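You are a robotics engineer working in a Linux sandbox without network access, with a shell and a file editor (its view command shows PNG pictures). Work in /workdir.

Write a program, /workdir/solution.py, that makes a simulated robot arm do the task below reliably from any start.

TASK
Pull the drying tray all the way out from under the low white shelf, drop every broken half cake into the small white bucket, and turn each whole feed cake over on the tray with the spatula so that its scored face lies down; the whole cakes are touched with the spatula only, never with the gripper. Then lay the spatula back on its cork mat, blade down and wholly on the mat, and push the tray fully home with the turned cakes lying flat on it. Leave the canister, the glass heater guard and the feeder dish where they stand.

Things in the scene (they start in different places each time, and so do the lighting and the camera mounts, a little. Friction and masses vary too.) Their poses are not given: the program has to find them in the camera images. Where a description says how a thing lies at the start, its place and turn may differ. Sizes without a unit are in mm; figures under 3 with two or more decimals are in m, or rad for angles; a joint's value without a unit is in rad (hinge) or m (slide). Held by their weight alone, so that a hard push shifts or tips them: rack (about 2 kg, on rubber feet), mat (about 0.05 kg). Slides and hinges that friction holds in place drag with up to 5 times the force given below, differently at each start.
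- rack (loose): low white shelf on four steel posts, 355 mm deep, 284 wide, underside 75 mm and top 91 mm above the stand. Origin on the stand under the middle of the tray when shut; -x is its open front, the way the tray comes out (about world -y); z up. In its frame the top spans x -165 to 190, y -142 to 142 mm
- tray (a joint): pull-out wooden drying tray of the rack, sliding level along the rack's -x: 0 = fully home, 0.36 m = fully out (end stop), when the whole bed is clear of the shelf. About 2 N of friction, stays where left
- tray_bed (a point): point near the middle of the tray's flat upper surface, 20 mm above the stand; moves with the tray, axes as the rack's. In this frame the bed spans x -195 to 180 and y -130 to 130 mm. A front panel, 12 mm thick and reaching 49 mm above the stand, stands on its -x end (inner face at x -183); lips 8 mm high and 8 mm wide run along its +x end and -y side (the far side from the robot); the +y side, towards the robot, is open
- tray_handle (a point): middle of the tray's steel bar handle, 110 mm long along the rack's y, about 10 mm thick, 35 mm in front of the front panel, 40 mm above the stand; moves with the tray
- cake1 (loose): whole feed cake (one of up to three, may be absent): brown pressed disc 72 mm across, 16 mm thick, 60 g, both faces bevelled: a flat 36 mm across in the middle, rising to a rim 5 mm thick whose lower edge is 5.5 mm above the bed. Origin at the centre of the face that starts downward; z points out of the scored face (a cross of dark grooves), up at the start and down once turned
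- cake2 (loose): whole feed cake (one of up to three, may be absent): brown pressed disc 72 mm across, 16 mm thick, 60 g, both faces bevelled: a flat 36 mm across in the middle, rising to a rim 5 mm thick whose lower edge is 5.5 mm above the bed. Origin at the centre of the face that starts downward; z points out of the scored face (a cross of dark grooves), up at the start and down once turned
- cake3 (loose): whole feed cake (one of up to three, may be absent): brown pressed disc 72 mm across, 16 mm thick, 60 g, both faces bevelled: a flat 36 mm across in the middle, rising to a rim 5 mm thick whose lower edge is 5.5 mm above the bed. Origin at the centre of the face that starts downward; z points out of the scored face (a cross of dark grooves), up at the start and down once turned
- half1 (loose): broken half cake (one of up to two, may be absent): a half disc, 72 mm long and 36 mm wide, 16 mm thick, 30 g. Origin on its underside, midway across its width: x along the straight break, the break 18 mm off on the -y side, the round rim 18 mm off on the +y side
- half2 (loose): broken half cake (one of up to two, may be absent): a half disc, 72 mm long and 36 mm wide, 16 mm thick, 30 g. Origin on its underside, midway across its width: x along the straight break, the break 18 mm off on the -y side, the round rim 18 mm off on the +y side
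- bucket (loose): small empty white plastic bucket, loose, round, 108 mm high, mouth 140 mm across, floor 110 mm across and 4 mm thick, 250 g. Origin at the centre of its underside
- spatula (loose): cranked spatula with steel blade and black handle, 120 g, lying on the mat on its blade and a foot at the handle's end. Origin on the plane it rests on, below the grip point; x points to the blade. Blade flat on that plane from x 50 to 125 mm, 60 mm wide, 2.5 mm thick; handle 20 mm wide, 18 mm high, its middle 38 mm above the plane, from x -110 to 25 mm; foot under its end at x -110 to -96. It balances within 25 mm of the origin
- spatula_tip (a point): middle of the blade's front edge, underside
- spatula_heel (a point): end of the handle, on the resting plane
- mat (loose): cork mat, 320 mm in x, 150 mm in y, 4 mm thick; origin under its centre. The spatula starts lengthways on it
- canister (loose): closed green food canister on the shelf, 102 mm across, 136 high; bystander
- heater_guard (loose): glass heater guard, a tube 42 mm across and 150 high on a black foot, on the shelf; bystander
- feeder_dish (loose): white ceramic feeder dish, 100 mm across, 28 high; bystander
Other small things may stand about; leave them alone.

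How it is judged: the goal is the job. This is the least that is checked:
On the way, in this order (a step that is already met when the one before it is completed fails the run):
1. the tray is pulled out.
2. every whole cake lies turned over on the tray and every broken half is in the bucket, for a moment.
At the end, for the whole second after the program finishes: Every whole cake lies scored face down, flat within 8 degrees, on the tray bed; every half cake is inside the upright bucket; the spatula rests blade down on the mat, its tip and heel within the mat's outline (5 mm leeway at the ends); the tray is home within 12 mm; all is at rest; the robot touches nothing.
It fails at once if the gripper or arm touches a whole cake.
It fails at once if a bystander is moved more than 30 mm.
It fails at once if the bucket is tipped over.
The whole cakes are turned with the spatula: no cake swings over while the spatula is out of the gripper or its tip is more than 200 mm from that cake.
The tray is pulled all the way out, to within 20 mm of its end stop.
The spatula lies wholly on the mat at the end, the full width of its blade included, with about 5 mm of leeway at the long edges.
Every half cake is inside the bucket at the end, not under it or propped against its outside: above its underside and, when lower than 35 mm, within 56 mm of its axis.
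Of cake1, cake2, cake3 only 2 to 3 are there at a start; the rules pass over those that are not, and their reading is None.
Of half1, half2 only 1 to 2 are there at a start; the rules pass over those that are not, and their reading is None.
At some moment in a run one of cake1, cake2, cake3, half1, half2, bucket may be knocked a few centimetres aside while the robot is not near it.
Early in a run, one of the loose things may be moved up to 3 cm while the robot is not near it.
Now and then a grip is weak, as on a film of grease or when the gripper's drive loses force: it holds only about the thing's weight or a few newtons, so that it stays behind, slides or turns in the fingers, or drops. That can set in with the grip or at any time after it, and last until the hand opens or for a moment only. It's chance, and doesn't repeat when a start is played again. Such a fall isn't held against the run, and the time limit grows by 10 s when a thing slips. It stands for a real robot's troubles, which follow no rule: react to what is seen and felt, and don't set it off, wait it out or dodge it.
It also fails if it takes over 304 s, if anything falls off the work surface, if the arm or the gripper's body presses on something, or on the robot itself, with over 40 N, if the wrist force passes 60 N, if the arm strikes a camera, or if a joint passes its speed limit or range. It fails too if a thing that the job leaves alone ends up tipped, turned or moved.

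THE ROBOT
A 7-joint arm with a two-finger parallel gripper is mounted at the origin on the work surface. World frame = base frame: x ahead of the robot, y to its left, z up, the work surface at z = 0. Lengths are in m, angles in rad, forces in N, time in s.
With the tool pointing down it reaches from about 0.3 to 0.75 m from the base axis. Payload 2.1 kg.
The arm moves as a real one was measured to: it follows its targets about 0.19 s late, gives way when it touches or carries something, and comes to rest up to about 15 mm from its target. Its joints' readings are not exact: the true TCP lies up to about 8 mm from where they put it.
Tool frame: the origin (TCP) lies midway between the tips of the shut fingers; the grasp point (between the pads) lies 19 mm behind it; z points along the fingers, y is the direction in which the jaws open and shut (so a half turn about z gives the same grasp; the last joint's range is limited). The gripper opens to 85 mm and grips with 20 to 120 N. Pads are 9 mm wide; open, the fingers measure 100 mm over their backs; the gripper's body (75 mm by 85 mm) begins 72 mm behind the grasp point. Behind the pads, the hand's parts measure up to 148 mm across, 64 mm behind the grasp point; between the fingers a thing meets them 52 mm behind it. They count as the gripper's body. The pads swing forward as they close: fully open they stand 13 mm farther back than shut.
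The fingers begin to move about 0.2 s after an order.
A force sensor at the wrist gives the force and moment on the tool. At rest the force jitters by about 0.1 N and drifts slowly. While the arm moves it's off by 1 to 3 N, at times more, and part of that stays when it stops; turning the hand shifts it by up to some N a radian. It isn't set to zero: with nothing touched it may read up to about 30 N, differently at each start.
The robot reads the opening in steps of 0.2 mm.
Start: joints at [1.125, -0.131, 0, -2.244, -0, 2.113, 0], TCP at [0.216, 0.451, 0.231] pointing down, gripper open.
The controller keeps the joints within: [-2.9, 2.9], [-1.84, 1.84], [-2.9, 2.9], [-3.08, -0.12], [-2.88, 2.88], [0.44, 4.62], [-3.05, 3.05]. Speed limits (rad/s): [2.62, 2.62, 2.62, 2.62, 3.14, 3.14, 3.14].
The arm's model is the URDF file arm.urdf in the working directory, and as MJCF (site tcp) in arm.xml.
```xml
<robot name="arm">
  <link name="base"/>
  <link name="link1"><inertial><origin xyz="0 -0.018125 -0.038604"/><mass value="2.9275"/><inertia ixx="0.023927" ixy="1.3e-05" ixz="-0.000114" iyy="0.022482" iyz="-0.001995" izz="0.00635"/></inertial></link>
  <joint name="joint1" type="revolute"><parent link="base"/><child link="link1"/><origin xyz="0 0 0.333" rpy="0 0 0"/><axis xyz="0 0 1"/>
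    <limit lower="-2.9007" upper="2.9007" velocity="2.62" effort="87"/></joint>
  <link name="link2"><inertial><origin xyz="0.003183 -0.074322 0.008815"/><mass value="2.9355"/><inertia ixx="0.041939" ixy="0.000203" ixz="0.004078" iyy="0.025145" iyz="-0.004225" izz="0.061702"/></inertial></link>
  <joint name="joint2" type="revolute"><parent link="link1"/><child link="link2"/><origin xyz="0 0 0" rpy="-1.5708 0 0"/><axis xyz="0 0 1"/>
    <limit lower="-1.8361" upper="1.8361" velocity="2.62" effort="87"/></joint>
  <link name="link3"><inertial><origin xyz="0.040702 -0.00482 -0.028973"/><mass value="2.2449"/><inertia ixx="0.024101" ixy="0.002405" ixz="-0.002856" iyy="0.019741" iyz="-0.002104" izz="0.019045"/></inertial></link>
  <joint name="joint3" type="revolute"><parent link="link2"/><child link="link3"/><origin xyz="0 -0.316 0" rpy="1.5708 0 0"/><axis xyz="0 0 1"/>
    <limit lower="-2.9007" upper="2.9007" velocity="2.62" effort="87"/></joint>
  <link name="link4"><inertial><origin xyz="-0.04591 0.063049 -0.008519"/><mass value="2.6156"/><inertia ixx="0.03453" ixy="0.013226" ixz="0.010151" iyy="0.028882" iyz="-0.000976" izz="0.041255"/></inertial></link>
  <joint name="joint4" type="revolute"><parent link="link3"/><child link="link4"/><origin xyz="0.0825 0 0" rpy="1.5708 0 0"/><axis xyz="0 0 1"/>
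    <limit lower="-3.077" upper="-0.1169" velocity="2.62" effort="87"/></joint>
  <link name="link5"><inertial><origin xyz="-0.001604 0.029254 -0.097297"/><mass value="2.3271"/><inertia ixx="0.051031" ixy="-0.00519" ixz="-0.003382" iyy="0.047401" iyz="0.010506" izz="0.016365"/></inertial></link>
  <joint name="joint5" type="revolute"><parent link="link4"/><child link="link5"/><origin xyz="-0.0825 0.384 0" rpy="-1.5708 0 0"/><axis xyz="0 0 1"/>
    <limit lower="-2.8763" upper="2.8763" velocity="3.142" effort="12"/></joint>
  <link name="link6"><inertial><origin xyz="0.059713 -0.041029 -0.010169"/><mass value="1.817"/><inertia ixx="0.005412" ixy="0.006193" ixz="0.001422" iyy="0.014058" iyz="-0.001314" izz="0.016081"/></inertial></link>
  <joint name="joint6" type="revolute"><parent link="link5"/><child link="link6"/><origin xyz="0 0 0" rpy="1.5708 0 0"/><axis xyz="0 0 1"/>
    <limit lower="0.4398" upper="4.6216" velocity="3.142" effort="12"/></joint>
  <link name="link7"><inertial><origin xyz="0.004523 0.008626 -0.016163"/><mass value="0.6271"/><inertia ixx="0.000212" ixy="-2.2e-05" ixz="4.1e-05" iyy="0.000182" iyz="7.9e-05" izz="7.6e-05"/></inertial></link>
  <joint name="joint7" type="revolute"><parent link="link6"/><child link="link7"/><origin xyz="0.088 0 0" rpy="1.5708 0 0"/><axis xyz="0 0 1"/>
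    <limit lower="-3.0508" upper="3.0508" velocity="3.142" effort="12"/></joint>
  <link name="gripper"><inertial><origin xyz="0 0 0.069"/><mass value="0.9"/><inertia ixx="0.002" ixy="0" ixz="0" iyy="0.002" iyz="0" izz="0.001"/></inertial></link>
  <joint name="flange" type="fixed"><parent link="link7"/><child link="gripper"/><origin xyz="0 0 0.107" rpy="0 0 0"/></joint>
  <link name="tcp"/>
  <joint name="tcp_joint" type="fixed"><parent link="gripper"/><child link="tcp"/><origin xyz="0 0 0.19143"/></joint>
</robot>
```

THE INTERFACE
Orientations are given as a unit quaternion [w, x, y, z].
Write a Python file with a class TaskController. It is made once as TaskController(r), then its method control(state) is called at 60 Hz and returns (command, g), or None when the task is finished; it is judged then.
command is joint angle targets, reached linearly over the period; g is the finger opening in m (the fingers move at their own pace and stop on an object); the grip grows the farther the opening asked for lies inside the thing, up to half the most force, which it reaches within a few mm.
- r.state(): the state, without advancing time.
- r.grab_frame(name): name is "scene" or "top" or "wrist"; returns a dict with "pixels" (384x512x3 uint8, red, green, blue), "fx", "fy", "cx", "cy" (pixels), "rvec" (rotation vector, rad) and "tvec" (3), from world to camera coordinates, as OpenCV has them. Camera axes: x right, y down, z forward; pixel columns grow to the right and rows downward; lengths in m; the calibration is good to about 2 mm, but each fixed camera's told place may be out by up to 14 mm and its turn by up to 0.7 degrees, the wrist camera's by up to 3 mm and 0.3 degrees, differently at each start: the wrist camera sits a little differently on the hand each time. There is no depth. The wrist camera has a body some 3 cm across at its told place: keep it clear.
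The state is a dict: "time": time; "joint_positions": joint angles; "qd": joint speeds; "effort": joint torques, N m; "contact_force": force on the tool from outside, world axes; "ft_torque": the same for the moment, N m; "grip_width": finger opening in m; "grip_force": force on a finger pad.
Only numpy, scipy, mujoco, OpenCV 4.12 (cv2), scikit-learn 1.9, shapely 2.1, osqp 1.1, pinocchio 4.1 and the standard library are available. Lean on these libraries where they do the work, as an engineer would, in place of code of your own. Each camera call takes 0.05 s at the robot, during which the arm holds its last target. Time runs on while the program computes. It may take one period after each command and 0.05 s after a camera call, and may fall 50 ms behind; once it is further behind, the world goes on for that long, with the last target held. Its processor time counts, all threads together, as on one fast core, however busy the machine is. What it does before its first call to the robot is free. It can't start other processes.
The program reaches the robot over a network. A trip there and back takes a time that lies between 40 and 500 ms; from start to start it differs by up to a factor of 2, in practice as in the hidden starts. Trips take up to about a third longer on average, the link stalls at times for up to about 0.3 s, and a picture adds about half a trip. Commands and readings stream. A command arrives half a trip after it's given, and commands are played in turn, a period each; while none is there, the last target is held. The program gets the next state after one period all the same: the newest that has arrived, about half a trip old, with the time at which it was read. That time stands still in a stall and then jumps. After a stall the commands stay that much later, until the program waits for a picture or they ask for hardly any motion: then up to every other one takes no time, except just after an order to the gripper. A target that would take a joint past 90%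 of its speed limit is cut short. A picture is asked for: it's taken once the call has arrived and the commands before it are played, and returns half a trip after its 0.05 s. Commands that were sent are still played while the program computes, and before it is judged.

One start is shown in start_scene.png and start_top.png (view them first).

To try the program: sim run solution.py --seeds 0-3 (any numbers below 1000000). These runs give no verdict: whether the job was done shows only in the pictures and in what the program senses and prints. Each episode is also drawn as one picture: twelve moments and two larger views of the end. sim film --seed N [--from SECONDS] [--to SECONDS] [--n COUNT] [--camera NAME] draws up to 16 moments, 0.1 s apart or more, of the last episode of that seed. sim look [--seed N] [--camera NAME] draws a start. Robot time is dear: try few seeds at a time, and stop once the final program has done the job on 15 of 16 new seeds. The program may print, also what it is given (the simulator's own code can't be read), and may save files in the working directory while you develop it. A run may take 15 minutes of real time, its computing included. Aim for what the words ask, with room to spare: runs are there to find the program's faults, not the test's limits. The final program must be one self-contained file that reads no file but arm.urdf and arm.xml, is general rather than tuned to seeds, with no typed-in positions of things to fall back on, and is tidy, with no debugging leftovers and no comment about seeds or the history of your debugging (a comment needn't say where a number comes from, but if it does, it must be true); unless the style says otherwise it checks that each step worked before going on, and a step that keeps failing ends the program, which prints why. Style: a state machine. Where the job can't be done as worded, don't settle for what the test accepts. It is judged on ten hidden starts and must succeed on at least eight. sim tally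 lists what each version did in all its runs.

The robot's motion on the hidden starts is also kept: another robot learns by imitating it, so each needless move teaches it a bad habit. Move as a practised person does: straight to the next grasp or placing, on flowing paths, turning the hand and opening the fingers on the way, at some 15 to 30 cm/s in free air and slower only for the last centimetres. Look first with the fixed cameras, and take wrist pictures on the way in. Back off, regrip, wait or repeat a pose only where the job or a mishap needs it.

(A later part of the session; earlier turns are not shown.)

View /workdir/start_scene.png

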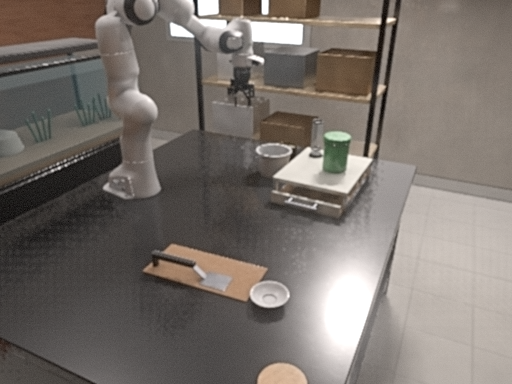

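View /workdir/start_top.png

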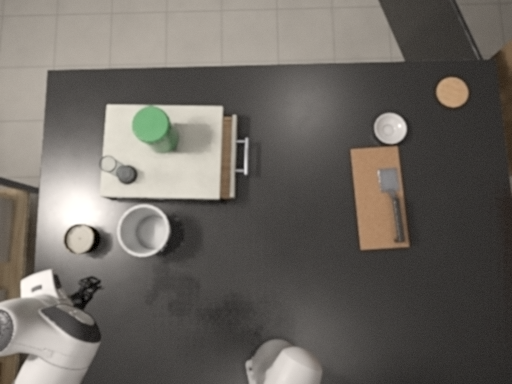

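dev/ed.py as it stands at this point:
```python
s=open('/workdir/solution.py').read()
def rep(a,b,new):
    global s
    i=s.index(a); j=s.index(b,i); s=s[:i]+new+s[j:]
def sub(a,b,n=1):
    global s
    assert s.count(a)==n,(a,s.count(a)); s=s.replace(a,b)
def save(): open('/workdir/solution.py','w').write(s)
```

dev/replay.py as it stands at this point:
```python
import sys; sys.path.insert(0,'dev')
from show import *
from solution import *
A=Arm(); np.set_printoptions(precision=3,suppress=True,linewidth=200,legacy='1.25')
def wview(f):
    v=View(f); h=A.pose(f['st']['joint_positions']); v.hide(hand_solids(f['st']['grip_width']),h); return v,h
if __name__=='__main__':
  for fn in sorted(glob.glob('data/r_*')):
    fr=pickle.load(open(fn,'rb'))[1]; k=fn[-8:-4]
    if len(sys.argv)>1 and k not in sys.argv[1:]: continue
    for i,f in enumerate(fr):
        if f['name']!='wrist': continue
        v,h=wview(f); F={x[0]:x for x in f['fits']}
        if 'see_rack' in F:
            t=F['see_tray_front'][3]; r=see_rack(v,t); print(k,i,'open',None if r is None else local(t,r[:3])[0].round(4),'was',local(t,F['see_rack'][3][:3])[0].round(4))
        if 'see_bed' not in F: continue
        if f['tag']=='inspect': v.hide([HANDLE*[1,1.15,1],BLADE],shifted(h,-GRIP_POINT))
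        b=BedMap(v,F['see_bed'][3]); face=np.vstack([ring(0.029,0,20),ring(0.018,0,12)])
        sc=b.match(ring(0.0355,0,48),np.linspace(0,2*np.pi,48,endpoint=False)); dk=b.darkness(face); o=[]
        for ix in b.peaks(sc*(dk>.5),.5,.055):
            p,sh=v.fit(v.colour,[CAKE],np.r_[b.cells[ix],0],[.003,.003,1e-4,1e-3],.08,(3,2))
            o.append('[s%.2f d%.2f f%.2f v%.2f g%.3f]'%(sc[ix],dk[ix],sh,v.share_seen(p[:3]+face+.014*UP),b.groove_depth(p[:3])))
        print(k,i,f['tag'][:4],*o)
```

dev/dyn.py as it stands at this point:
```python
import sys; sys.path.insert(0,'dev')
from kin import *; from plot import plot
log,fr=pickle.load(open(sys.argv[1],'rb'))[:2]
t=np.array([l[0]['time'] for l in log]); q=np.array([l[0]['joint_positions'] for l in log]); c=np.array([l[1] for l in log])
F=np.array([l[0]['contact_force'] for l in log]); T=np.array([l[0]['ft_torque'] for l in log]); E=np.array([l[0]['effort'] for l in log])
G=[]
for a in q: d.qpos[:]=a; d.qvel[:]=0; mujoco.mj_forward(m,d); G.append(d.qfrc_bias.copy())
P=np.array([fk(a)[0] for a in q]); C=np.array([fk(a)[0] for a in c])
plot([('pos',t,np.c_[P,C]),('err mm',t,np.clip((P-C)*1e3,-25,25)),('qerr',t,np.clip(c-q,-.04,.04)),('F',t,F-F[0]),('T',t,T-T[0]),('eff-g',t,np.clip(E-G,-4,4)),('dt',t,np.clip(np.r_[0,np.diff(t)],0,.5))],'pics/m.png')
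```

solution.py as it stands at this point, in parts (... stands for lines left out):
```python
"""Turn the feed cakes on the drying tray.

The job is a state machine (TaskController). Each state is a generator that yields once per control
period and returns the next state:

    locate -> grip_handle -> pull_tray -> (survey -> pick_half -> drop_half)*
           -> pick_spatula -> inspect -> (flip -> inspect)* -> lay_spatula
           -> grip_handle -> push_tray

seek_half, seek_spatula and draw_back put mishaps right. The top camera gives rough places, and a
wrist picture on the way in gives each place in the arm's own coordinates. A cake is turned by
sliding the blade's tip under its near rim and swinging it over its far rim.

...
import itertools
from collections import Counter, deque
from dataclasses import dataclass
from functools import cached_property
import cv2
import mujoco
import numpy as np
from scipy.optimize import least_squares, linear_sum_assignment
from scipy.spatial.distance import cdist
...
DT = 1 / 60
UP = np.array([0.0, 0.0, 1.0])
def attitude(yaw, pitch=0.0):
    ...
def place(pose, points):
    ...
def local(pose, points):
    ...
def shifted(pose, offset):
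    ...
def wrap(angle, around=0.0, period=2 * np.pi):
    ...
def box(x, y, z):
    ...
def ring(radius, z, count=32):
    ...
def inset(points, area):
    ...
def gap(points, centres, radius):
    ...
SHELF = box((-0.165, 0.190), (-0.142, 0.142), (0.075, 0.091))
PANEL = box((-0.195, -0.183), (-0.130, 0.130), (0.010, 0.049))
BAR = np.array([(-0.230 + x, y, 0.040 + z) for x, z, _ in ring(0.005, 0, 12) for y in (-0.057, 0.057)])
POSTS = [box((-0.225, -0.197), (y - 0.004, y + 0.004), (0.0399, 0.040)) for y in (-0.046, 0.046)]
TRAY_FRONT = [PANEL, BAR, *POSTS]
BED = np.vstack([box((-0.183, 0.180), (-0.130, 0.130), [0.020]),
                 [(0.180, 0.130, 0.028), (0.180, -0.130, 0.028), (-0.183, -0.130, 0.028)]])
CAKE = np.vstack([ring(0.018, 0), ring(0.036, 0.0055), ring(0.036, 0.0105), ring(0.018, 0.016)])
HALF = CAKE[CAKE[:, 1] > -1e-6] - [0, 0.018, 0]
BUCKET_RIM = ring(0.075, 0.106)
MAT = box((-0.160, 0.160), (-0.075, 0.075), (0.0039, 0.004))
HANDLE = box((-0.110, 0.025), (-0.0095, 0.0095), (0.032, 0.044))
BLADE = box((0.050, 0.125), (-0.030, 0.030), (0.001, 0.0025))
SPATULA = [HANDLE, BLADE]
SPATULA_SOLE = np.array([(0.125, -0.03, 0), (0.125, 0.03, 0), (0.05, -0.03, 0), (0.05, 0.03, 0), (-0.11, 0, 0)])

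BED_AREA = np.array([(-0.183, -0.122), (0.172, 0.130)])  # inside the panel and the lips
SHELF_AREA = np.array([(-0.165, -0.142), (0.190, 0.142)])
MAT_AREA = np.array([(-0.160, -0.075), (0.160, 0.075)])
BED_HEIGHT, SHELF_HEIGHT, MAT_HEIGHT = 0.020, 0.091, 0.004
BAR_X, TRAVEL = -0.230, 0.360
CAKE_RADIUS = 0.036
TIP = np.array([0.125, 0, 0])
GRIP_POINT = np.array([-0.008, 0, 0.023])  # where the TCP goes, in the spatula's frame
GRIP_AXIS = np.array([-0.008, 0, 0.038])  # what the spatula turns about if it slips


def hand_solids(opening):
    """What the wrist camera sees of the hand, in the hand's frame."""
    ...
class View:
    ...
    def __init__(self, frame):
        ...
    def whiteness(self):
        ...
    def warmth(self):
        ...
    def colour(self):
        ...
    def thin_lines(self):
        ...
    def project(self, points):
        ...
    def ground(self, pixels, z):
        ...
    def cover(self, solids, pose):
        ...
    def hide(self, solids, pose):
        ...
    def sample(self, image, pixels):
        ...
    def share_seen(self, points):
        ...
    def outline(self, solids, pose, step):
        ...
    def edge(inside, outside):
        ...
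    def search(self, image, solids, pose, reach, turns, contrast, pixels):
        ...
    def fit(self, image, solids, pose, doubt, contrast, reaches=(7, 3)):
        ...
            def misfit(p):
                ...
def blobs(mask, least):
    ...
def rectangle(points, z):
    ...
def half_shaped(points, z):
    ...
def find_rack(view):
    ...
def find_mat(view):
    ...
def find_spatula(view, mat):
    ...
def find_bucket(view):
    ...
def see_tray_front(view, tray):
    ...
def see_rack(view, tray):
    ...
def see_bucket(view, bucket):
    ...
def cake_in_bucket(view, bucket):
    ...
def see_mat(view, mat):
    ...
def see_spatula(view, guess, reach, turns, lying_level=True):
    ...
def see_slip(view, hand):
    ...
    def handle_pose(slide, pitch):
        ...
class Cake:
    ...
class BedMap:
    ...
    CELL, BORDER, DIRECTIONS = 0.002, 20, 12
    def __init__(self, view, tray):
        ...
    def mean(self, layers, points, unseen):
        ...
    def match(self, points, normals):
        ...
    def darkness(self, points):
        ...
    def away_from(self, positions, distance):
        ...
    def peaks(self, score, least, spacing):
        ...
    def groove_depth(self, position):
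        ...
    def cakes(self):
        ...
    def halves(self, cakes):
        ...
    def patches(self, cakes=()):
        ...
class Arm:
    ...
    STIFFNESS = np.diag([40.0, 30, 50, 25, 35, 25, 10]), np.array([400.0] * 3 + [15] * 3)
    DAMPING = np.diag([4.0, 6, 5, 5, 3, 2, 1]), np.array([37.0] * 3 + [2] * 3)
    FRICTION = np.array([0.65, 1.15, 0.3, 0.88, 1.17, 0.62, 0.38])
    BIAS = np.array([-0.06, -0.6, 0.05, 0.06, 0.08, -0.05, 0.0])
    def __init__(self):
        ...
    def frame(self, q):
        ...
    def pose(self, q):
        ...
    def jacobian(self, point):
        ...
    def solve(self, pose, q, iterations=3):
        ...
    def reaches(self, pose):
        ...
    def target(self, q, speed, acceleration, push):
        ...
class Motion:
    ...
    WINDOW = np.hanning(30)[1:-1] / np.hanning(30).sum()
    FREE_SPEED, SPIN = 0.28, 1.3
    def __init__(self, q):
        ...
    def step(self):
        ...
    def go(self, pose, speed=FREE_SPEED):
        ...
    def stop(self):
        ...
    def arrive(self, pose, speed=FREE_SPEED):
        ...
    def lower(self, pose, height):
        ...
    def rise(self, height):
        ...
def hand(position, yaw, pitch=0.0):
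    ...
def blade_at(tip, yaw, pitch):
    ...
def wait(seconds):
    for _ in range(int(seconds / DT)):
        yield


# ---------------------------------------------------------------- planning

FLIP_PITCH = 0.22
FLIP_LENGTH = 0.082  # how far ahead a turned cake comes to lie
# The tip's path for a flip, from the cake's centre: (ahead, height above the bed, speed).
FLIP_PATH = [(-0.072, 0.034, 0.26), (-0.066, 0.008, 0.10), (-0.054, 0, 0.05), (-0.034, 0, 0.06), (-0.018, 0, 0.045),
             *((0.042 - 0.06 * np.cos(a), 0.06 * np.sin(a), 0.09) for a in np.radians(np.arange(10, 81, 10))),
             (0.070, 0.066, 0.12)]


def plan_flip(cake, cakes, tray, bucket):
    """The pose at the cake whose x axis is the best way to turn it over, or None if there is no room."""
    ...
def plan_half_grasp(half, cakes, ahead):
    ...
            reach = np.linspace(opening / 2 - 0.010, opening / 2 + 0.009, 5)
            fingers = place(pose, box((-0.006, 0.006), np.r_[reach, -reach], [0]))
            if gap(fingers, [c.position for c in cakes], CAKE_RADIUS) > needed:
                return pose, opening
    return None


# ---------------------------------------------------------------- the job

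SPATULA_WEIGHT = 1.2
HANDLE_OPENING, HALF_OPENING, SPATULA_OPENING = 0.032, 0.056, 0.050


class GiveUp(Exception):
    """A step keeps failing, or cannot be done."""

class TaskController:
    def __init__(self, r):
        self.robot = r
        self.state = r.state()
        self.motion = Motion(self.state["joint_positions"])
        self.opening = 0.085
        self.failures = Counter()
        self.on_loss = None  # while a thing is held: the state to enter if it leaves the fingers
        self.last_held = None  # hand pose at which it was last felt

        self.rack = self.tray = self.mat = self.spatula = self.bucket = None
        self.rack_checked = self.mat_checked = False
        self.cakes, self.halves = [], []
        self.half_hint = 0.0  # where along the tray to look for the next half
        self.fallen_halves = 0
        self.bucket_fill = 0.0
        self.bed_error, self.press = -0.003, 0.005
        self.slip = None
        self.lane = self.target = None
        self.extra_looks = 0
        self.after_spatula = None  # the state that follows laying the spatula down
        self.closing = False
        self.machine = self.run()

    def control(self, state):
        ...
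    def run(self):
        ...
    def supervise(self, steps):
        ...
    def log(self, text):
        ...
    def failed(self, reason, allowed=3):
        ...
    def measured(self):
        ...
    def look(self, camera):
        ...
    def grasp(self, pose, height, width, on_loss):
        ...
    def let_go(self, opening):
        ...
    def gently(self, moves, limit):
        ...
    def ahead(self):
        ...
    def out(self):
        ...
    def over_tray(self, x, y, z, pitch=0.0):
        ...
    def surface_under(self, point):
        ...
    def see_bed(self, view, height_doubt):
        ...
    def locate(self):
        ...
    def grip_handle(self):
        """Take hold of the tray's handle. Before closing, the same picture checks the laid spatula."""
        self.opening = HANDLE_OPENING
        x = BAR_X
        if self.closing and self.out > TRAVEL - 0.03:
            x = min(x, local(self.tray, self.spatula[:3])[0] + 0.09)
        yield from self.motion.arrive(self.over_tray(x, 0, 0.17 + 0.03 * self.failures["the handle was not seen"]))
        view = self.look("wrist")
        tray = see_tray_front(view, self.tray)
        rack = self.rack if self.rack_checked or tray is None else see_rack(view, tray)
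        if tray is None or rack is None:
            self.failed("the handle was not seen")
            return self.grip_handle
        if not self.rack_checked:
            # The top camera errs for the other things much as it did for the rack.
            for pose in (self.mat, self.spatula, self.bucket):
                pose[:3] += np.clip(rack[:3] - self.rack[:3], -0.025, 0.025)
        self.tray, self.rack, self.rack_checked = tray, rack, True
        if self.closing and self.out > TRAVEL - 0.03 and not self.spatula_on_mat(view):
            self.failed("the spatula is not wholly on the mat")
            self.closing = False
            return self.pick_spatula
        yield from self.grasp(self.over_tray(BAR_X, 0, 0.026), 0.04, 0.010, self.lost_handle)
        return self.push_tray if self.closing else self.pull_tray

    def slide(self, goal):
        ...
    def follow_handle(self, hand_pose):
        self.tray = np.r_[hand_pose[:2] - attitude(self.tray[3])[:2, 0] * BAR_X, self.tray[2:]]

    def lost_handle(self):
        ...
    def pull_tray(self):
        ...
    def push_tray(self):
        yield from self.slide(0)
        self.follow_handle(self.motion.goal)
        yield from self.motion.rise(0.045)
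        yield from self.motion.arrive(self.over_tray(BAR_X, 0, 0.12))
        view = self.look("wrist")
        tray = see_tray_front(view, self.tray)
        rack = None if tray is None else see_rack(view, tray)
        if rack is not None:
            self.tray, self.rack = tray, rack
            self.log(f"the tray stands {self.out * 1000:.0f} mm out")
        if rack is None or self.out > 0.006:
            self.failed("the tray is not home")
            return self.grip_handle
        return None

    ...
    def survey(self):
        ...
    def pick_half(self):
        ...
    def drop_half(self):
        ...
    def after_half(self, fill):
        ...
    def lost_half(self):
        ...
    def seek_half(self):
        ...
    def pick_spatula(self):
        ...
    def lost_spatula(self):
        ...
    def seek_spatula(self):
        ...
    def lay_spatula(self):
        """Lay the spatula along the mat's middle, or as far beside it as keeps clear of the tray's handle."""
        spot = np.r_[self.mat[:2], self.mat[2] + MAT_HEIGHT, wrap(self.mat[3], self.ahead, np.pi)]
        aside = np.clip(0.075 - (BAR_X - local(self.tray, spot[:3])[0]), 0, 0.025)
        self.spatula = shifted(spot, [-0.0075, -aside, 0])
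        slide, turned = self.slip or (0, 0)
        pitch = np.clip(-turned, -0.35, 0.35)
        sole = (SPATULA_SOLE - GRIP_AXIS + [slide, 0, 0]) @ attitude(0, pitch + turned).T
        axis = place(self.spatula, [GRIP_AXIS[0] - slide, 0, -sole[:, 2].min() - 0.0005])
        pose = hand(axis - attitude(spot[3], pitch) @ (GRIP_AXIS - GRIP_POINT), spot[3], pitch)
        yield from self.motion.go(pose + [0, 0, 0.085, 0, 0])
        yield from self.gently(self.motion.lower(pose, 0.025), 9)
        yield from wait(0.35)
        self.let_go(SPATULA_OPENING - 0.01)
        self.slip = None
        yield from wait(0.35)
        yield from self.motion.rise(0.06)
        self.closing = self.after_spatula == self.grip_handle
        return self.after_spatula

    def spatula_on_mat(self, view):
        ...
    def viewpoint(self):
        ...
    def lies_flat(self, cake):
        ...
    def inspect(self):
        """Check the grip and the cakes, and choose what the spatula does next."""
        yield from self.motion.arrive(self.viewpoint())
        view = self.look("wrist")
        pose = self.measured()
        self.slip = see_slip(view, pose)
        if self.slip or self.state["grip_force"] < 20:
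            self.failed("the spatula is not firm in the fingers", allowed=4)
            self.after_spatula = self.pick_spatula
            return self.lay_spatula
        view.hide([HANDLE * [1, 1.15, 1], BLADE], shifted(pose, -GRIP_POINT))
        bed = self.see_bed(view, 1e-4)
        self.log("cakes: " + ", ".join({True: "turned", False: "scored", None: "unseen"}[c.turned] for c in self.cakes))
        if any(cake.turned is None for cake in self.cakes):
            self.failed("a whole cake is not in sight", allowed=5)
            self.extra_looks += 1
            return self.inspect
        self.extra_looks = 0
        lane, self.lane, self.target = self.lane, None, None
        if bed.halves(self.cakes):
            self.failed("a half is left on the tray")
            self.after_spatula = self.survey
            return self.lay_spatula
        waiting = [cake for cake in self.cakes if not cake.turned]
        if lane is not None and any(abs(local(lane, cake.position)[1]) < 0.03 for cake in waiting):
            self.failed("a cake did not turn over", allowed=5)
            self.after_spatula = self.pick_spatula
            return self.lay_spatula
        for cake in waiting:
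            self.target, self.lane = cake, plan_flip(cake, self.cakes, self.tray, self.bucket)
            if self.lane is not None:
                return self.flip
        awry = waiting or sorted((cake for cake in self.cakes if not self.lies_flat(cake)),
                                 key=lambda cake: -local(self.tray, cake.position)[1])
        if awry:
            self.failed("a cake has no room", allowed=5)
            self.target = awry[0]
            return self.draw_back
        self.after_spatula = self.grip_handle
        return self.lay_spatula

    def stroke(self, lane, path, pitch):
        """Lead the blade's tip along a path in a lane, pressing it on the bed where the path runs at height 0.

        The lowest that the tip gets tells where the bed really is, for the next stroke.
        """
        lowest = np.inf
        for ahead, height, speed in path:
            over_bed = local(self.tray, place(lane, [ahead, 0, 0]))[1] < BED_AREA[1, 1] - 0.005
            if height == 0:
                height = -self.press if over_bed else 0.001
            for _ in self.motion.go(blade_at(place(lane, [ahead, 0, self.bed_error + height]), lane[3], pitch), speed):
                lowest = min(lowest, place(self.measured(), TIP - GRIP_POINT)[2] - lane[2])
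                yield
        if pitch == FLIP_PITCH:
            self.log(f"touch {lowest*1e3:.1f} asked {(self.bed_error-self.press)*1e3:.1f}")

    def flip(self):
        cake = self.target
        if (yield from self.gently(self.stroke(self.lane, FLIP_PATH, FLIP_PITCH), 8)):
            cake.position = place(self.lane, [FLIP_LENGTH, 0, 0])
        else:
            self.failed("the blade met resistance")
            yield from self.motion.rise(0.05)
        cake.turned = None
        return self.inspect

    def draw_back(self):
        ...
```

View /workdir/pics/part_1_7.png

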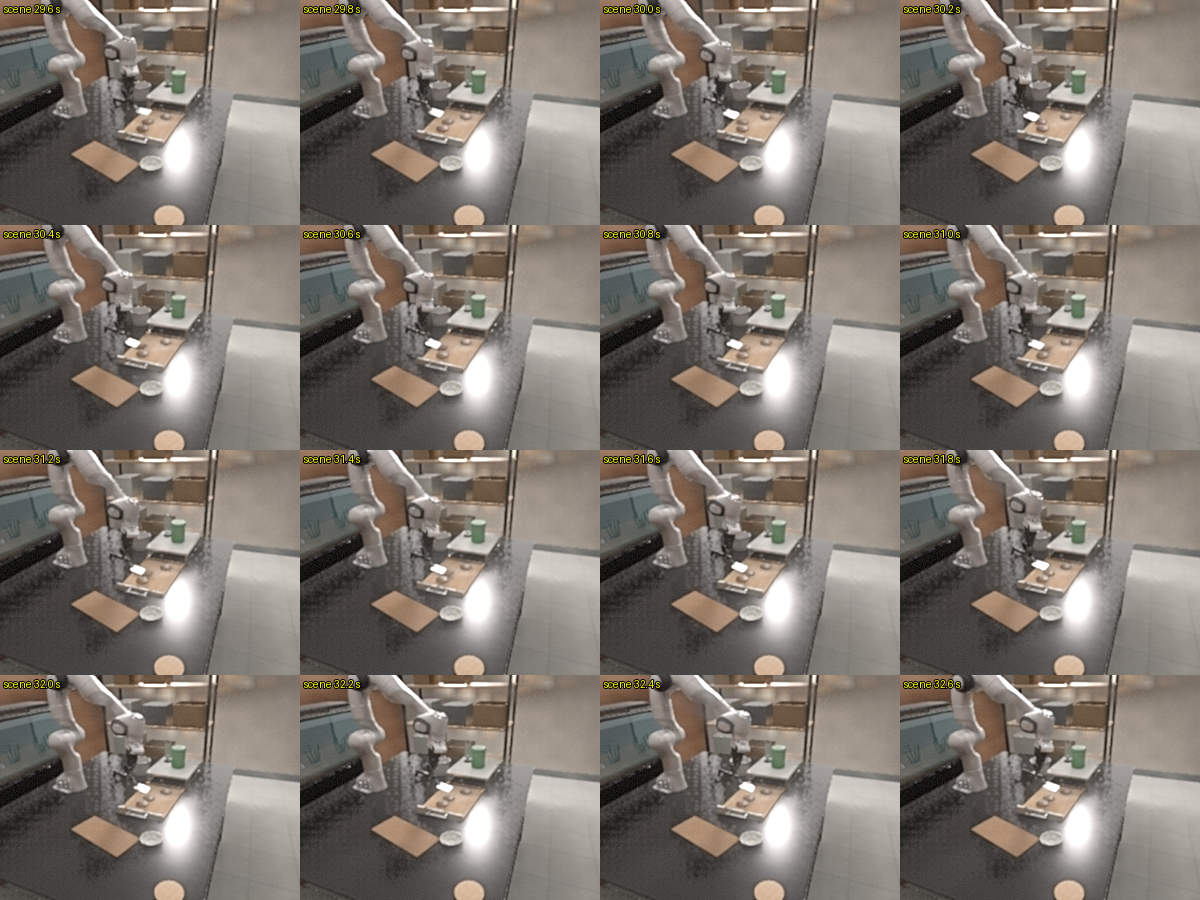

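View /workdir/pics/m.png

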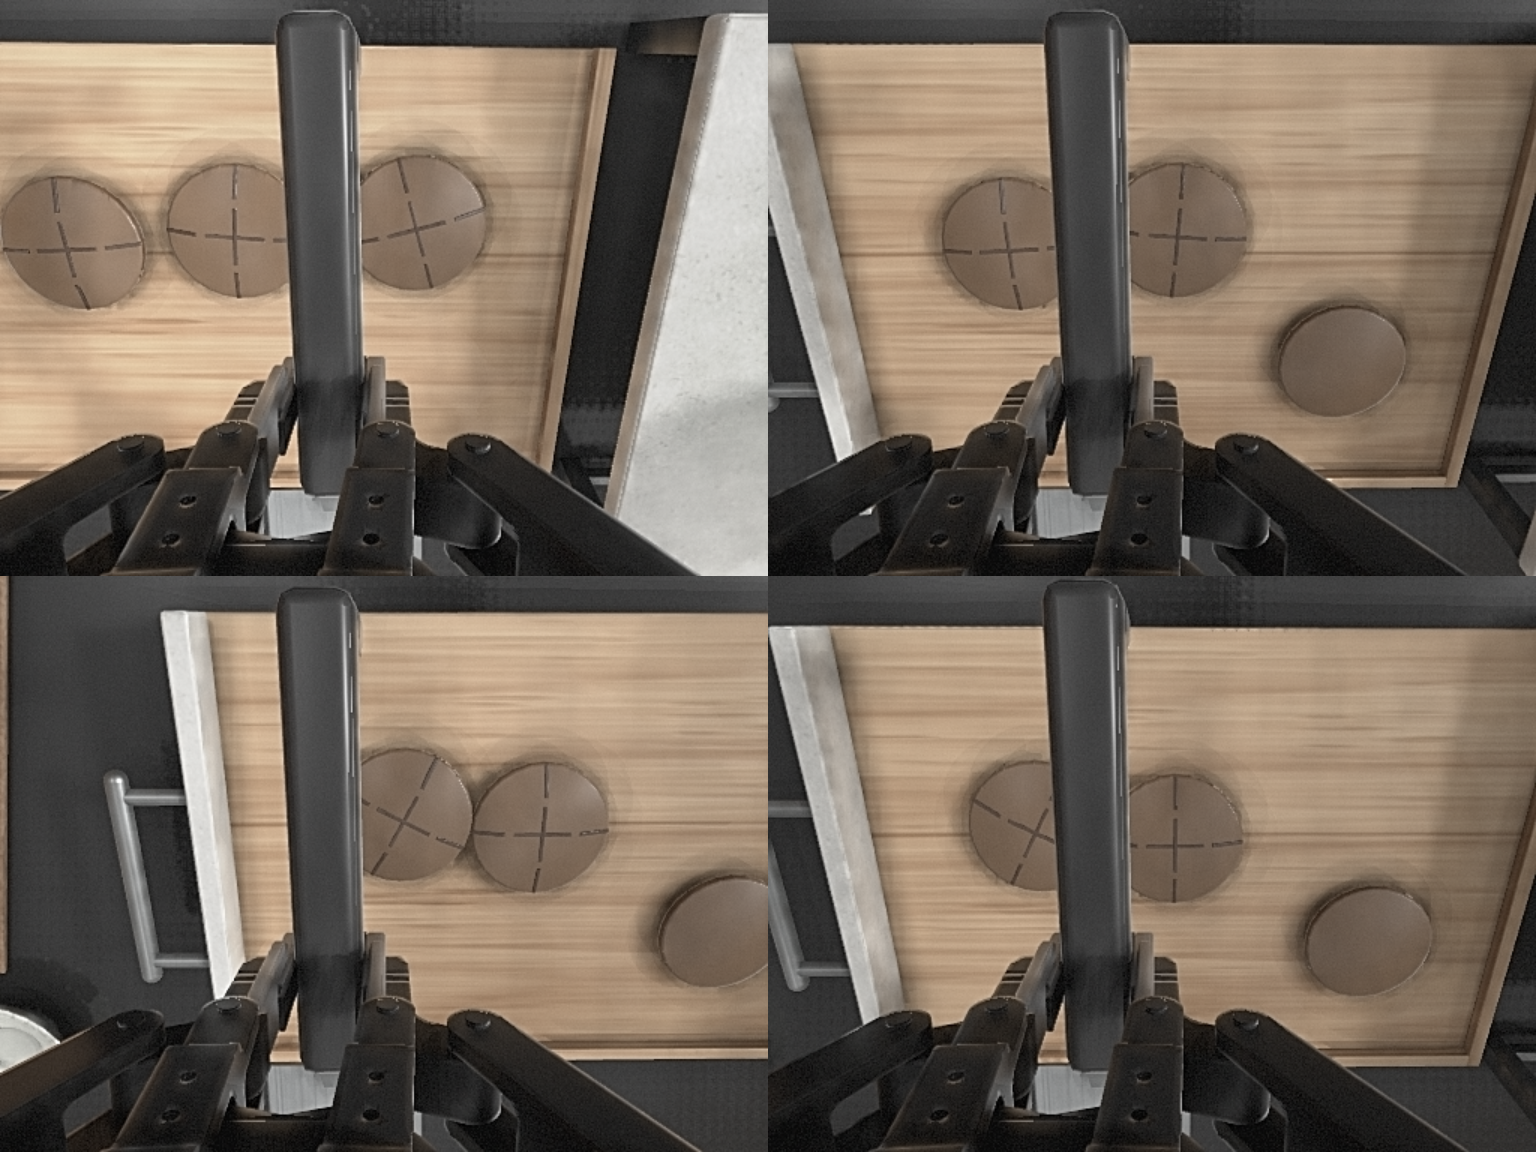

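```bash
cd /workdir; python - <<'E'
import sys; sys.path.insert(0,'dev')
from ed import *
rep('    def stroke(','    def flip(','''    def stroke(self, lane, path, pitch):
        """Lead the blade's tip along a path in a lane, pressing it on the bed where the path's height is 0."""
        self.lowest_tip = np.inf
        for ahead, height, speed in path:
            if height == 0:
                over_bed = local(self.tray, place(lane, [ahead, 0, 0]))[1] < BED_AREA[1, 1] - 0.004
                height = -self.press if over_bed else 0.005 - self.press
            for _ in self.motion.go(blade_at(place(lane, [ahead, 0, height]), lane[3], pitch), speed):
                self.lowest_tip = min(self.lowest_tip, place(self.measured(), TIP - GRIP_POINT)[2] - lane[2])
                yield

''')
sub("        self.bed_error, self.press = -0.003, 0.005\n","        self.press = PRESS\n        self.lowest_tip = np.inf\n")
sub("""            cake.position = place(self.lane, [FLIP_LENGTH, 0, 0])
""","""            cake.position = place(self.lane, [FLIP_LENGTH, 0, 0])
            # A tip that touched the bed stayed above its goal. Aim for a light touch next time.
            held_up = self.lowest_tip + self.press
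            self.press = np.clip(self.press + np.clip(0.002 - held_up, -0.001, 0.002), PRESS - 0.001, PRESS + 0.005)
""")
sub("FLIP_LENGTH = 0.082","PRESS = 0.007  # how far below the bed the tip is sent: the arm gives way, and sags less near its base\nFLIP_LENGTH = 0.082")
sub("(-0.072, 0.034, 0.26), (-0.066, 0.008, 0.10)","(-0.072, 0.032, 0.26), (-0.066, 0.006, 0.10)")
sub("0.06 * np.sin(a), 0.09)","0.06 * np.sin(a) - 0.003, 0.09)")
sub("(0.070, 0.066, 0.12)","(0.070, 0.063, 0.12)")
sub("""            self.failed("a cake did not turn over", allowed=5)
            self.after_spatula = self.pick_spatula
            return self.lay_spatula
""","""            self.failed("a cake did not turn over", allowed=6)
            if self.failures["a cake did not turn over"] % 2 == 0:
                self.after_spatula = self.pick_spatula
                return self.lay_spatula
""")
rep('        """Lay the spatula along','        slide, turned','''        self.spatula = plan_spatula_place(self.mat, self.tray)
        yaw = self.spatula[3]
''')
sub("attitude(spot[3], pitch) @ (GRIP_AXIS - GRIP_POINT), spot[3], pitch)","attitude(yaw, pitch) @ (GRIP_AXIS - GRIP_POINT), yaw, pitch)")
sub('''

# ---------------------------------------------------------------- the job''','''

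def plan_spatula_place(mat, tray):
    """Along the mat's middle, or as little beside it as keeps clear of the open tray's handle."""
    middle = np.r_[place(mat, MAT_HEIGHT * UP), wrap(mat[3], tray[3] - np.pi / 2, np.pi)]
    side = np.vstack([box(np.linspace(-0.11, 0.05, 17), [0.025], [0]), box(np.linspace(0.05, 0.125, 8), [0.03], [0])])
    front = place(tray, np.vstack([box([BAR_X], np.linspace(-0.06, 0.06, 13), [0]),
                                   box([-0.19], np.linspace(-0.13, 0.13, 27), [0])]))
    for aside in np.arange(0, 0.026, 0.005):
        pose = shifted(middle, [-0.0075, -aside, 0])
        if gap(place(pose, side), front, 0.005) > 0.014:
            break
    return pose


# ---------------------------------------------------------------- the job''')
sub("self.over_tray(BAR_X, 0, 0.026), 0.04","hand(place(self.tray, BAR_GRIP), self.ahead), 0.035")
sub("np.r_[hand_pose[:2] - attitude(self.tray[3])[:2, 0] * BAR_X, self.tray[2:]]","np.r_[hand_pose[:2] - (attitude(self.tray[3]) @ BAR_GRIP)[:2], self.tray[2:]]")
sub("CAKE_RADIUS = 0.036\n","BAR_GRIP = np.array([BAR_X, 0.012, 0.032])  # where the TCP goes; high enough to pass over the feeder dish\nCAKE_RADIUS = 0.036\n")
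sub("self.over_tray(BAR_X, 0, 0.12)","self.over_tray(BAR_X, BAR_GRIP[1], 0.12)")
save()
E
cat > dev/verdict.py <<'E'
import sys; sys.path.insert(0,'dev')
from replay import *
ims=[]
files=sorted(glob.glob('data/r_*'))[-int(sys.argv[1]):]
for fn in files:
    log,fr,lines=pickle.load(open(fn,'rb')); k=fn[-8:-4]
    a,b=fr[0]['pixels'],fr[-1]['pixels']
    def green(im):
        r,g,bl=im.astype('f4').transpose(2,0,1); m=blobs((g>1.2*r+8)&(g>1.1*bl+8),300); return m[0].mean(0) if m else np.zeros(2)
    va,vb=View(fr[0]),View(fr[-1]); r0=find_rack(va); vb.free[:, int(va.project(place(r0,[-.03,0,.09]))[0]):]=0; va.free=vb.free
    p=[v.fit(v.whiteness,[SHELF],r0,[.02,.02,1e-4,.1],.15)[0] for v in (va,vb)]
    print(k,'t %.0f'%lines[-1][0],lines[-1][1],'| rack moved mm',((p[1]-p[0])[:2]*1e3).round(1),'canister px',(green(b)-green(a)).round(1))
    ins=[f for f in fr if f['tag']=='inspect'] or [fr[-2]]
    mix=b[:,:,::-1].copy(); mix[...,2]=a[...,0]
    t=[mix[60:330,40:490],draw(ins[-1],k,False)[:330],draw([f for f in fr if f['tag']=='grip_handle'][-1],k,False)[:330]]
    ims.append(np.hstack([cv2.resize(x,(x.shape[1]*230//x.shape[0],230),interpolation=cv2.INTER_AREA) for x in t]))
cv2.imwrite('pics/m.png',tile(ims,2 if len(ims)>4 else 1))
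E
python dev/verdict.py 4
```

View /workdir/pics/m.png

```text
5542 t 50 the job is done | rack moved mm [-0.1 -0.6] canister px [0.3 0.2]
3283 t 60 the job is done | rack moved mm [-0.2  0.4] canister px [-0.5 -0.3]
8219 t 56 the job is done | rack moved mm [ 0.  -0.1] canister px [-0.1 -0. ]
6950 t 58 the job is done | rack moved mm [-0.   1.1] canister px [-0.3  0.1]
```

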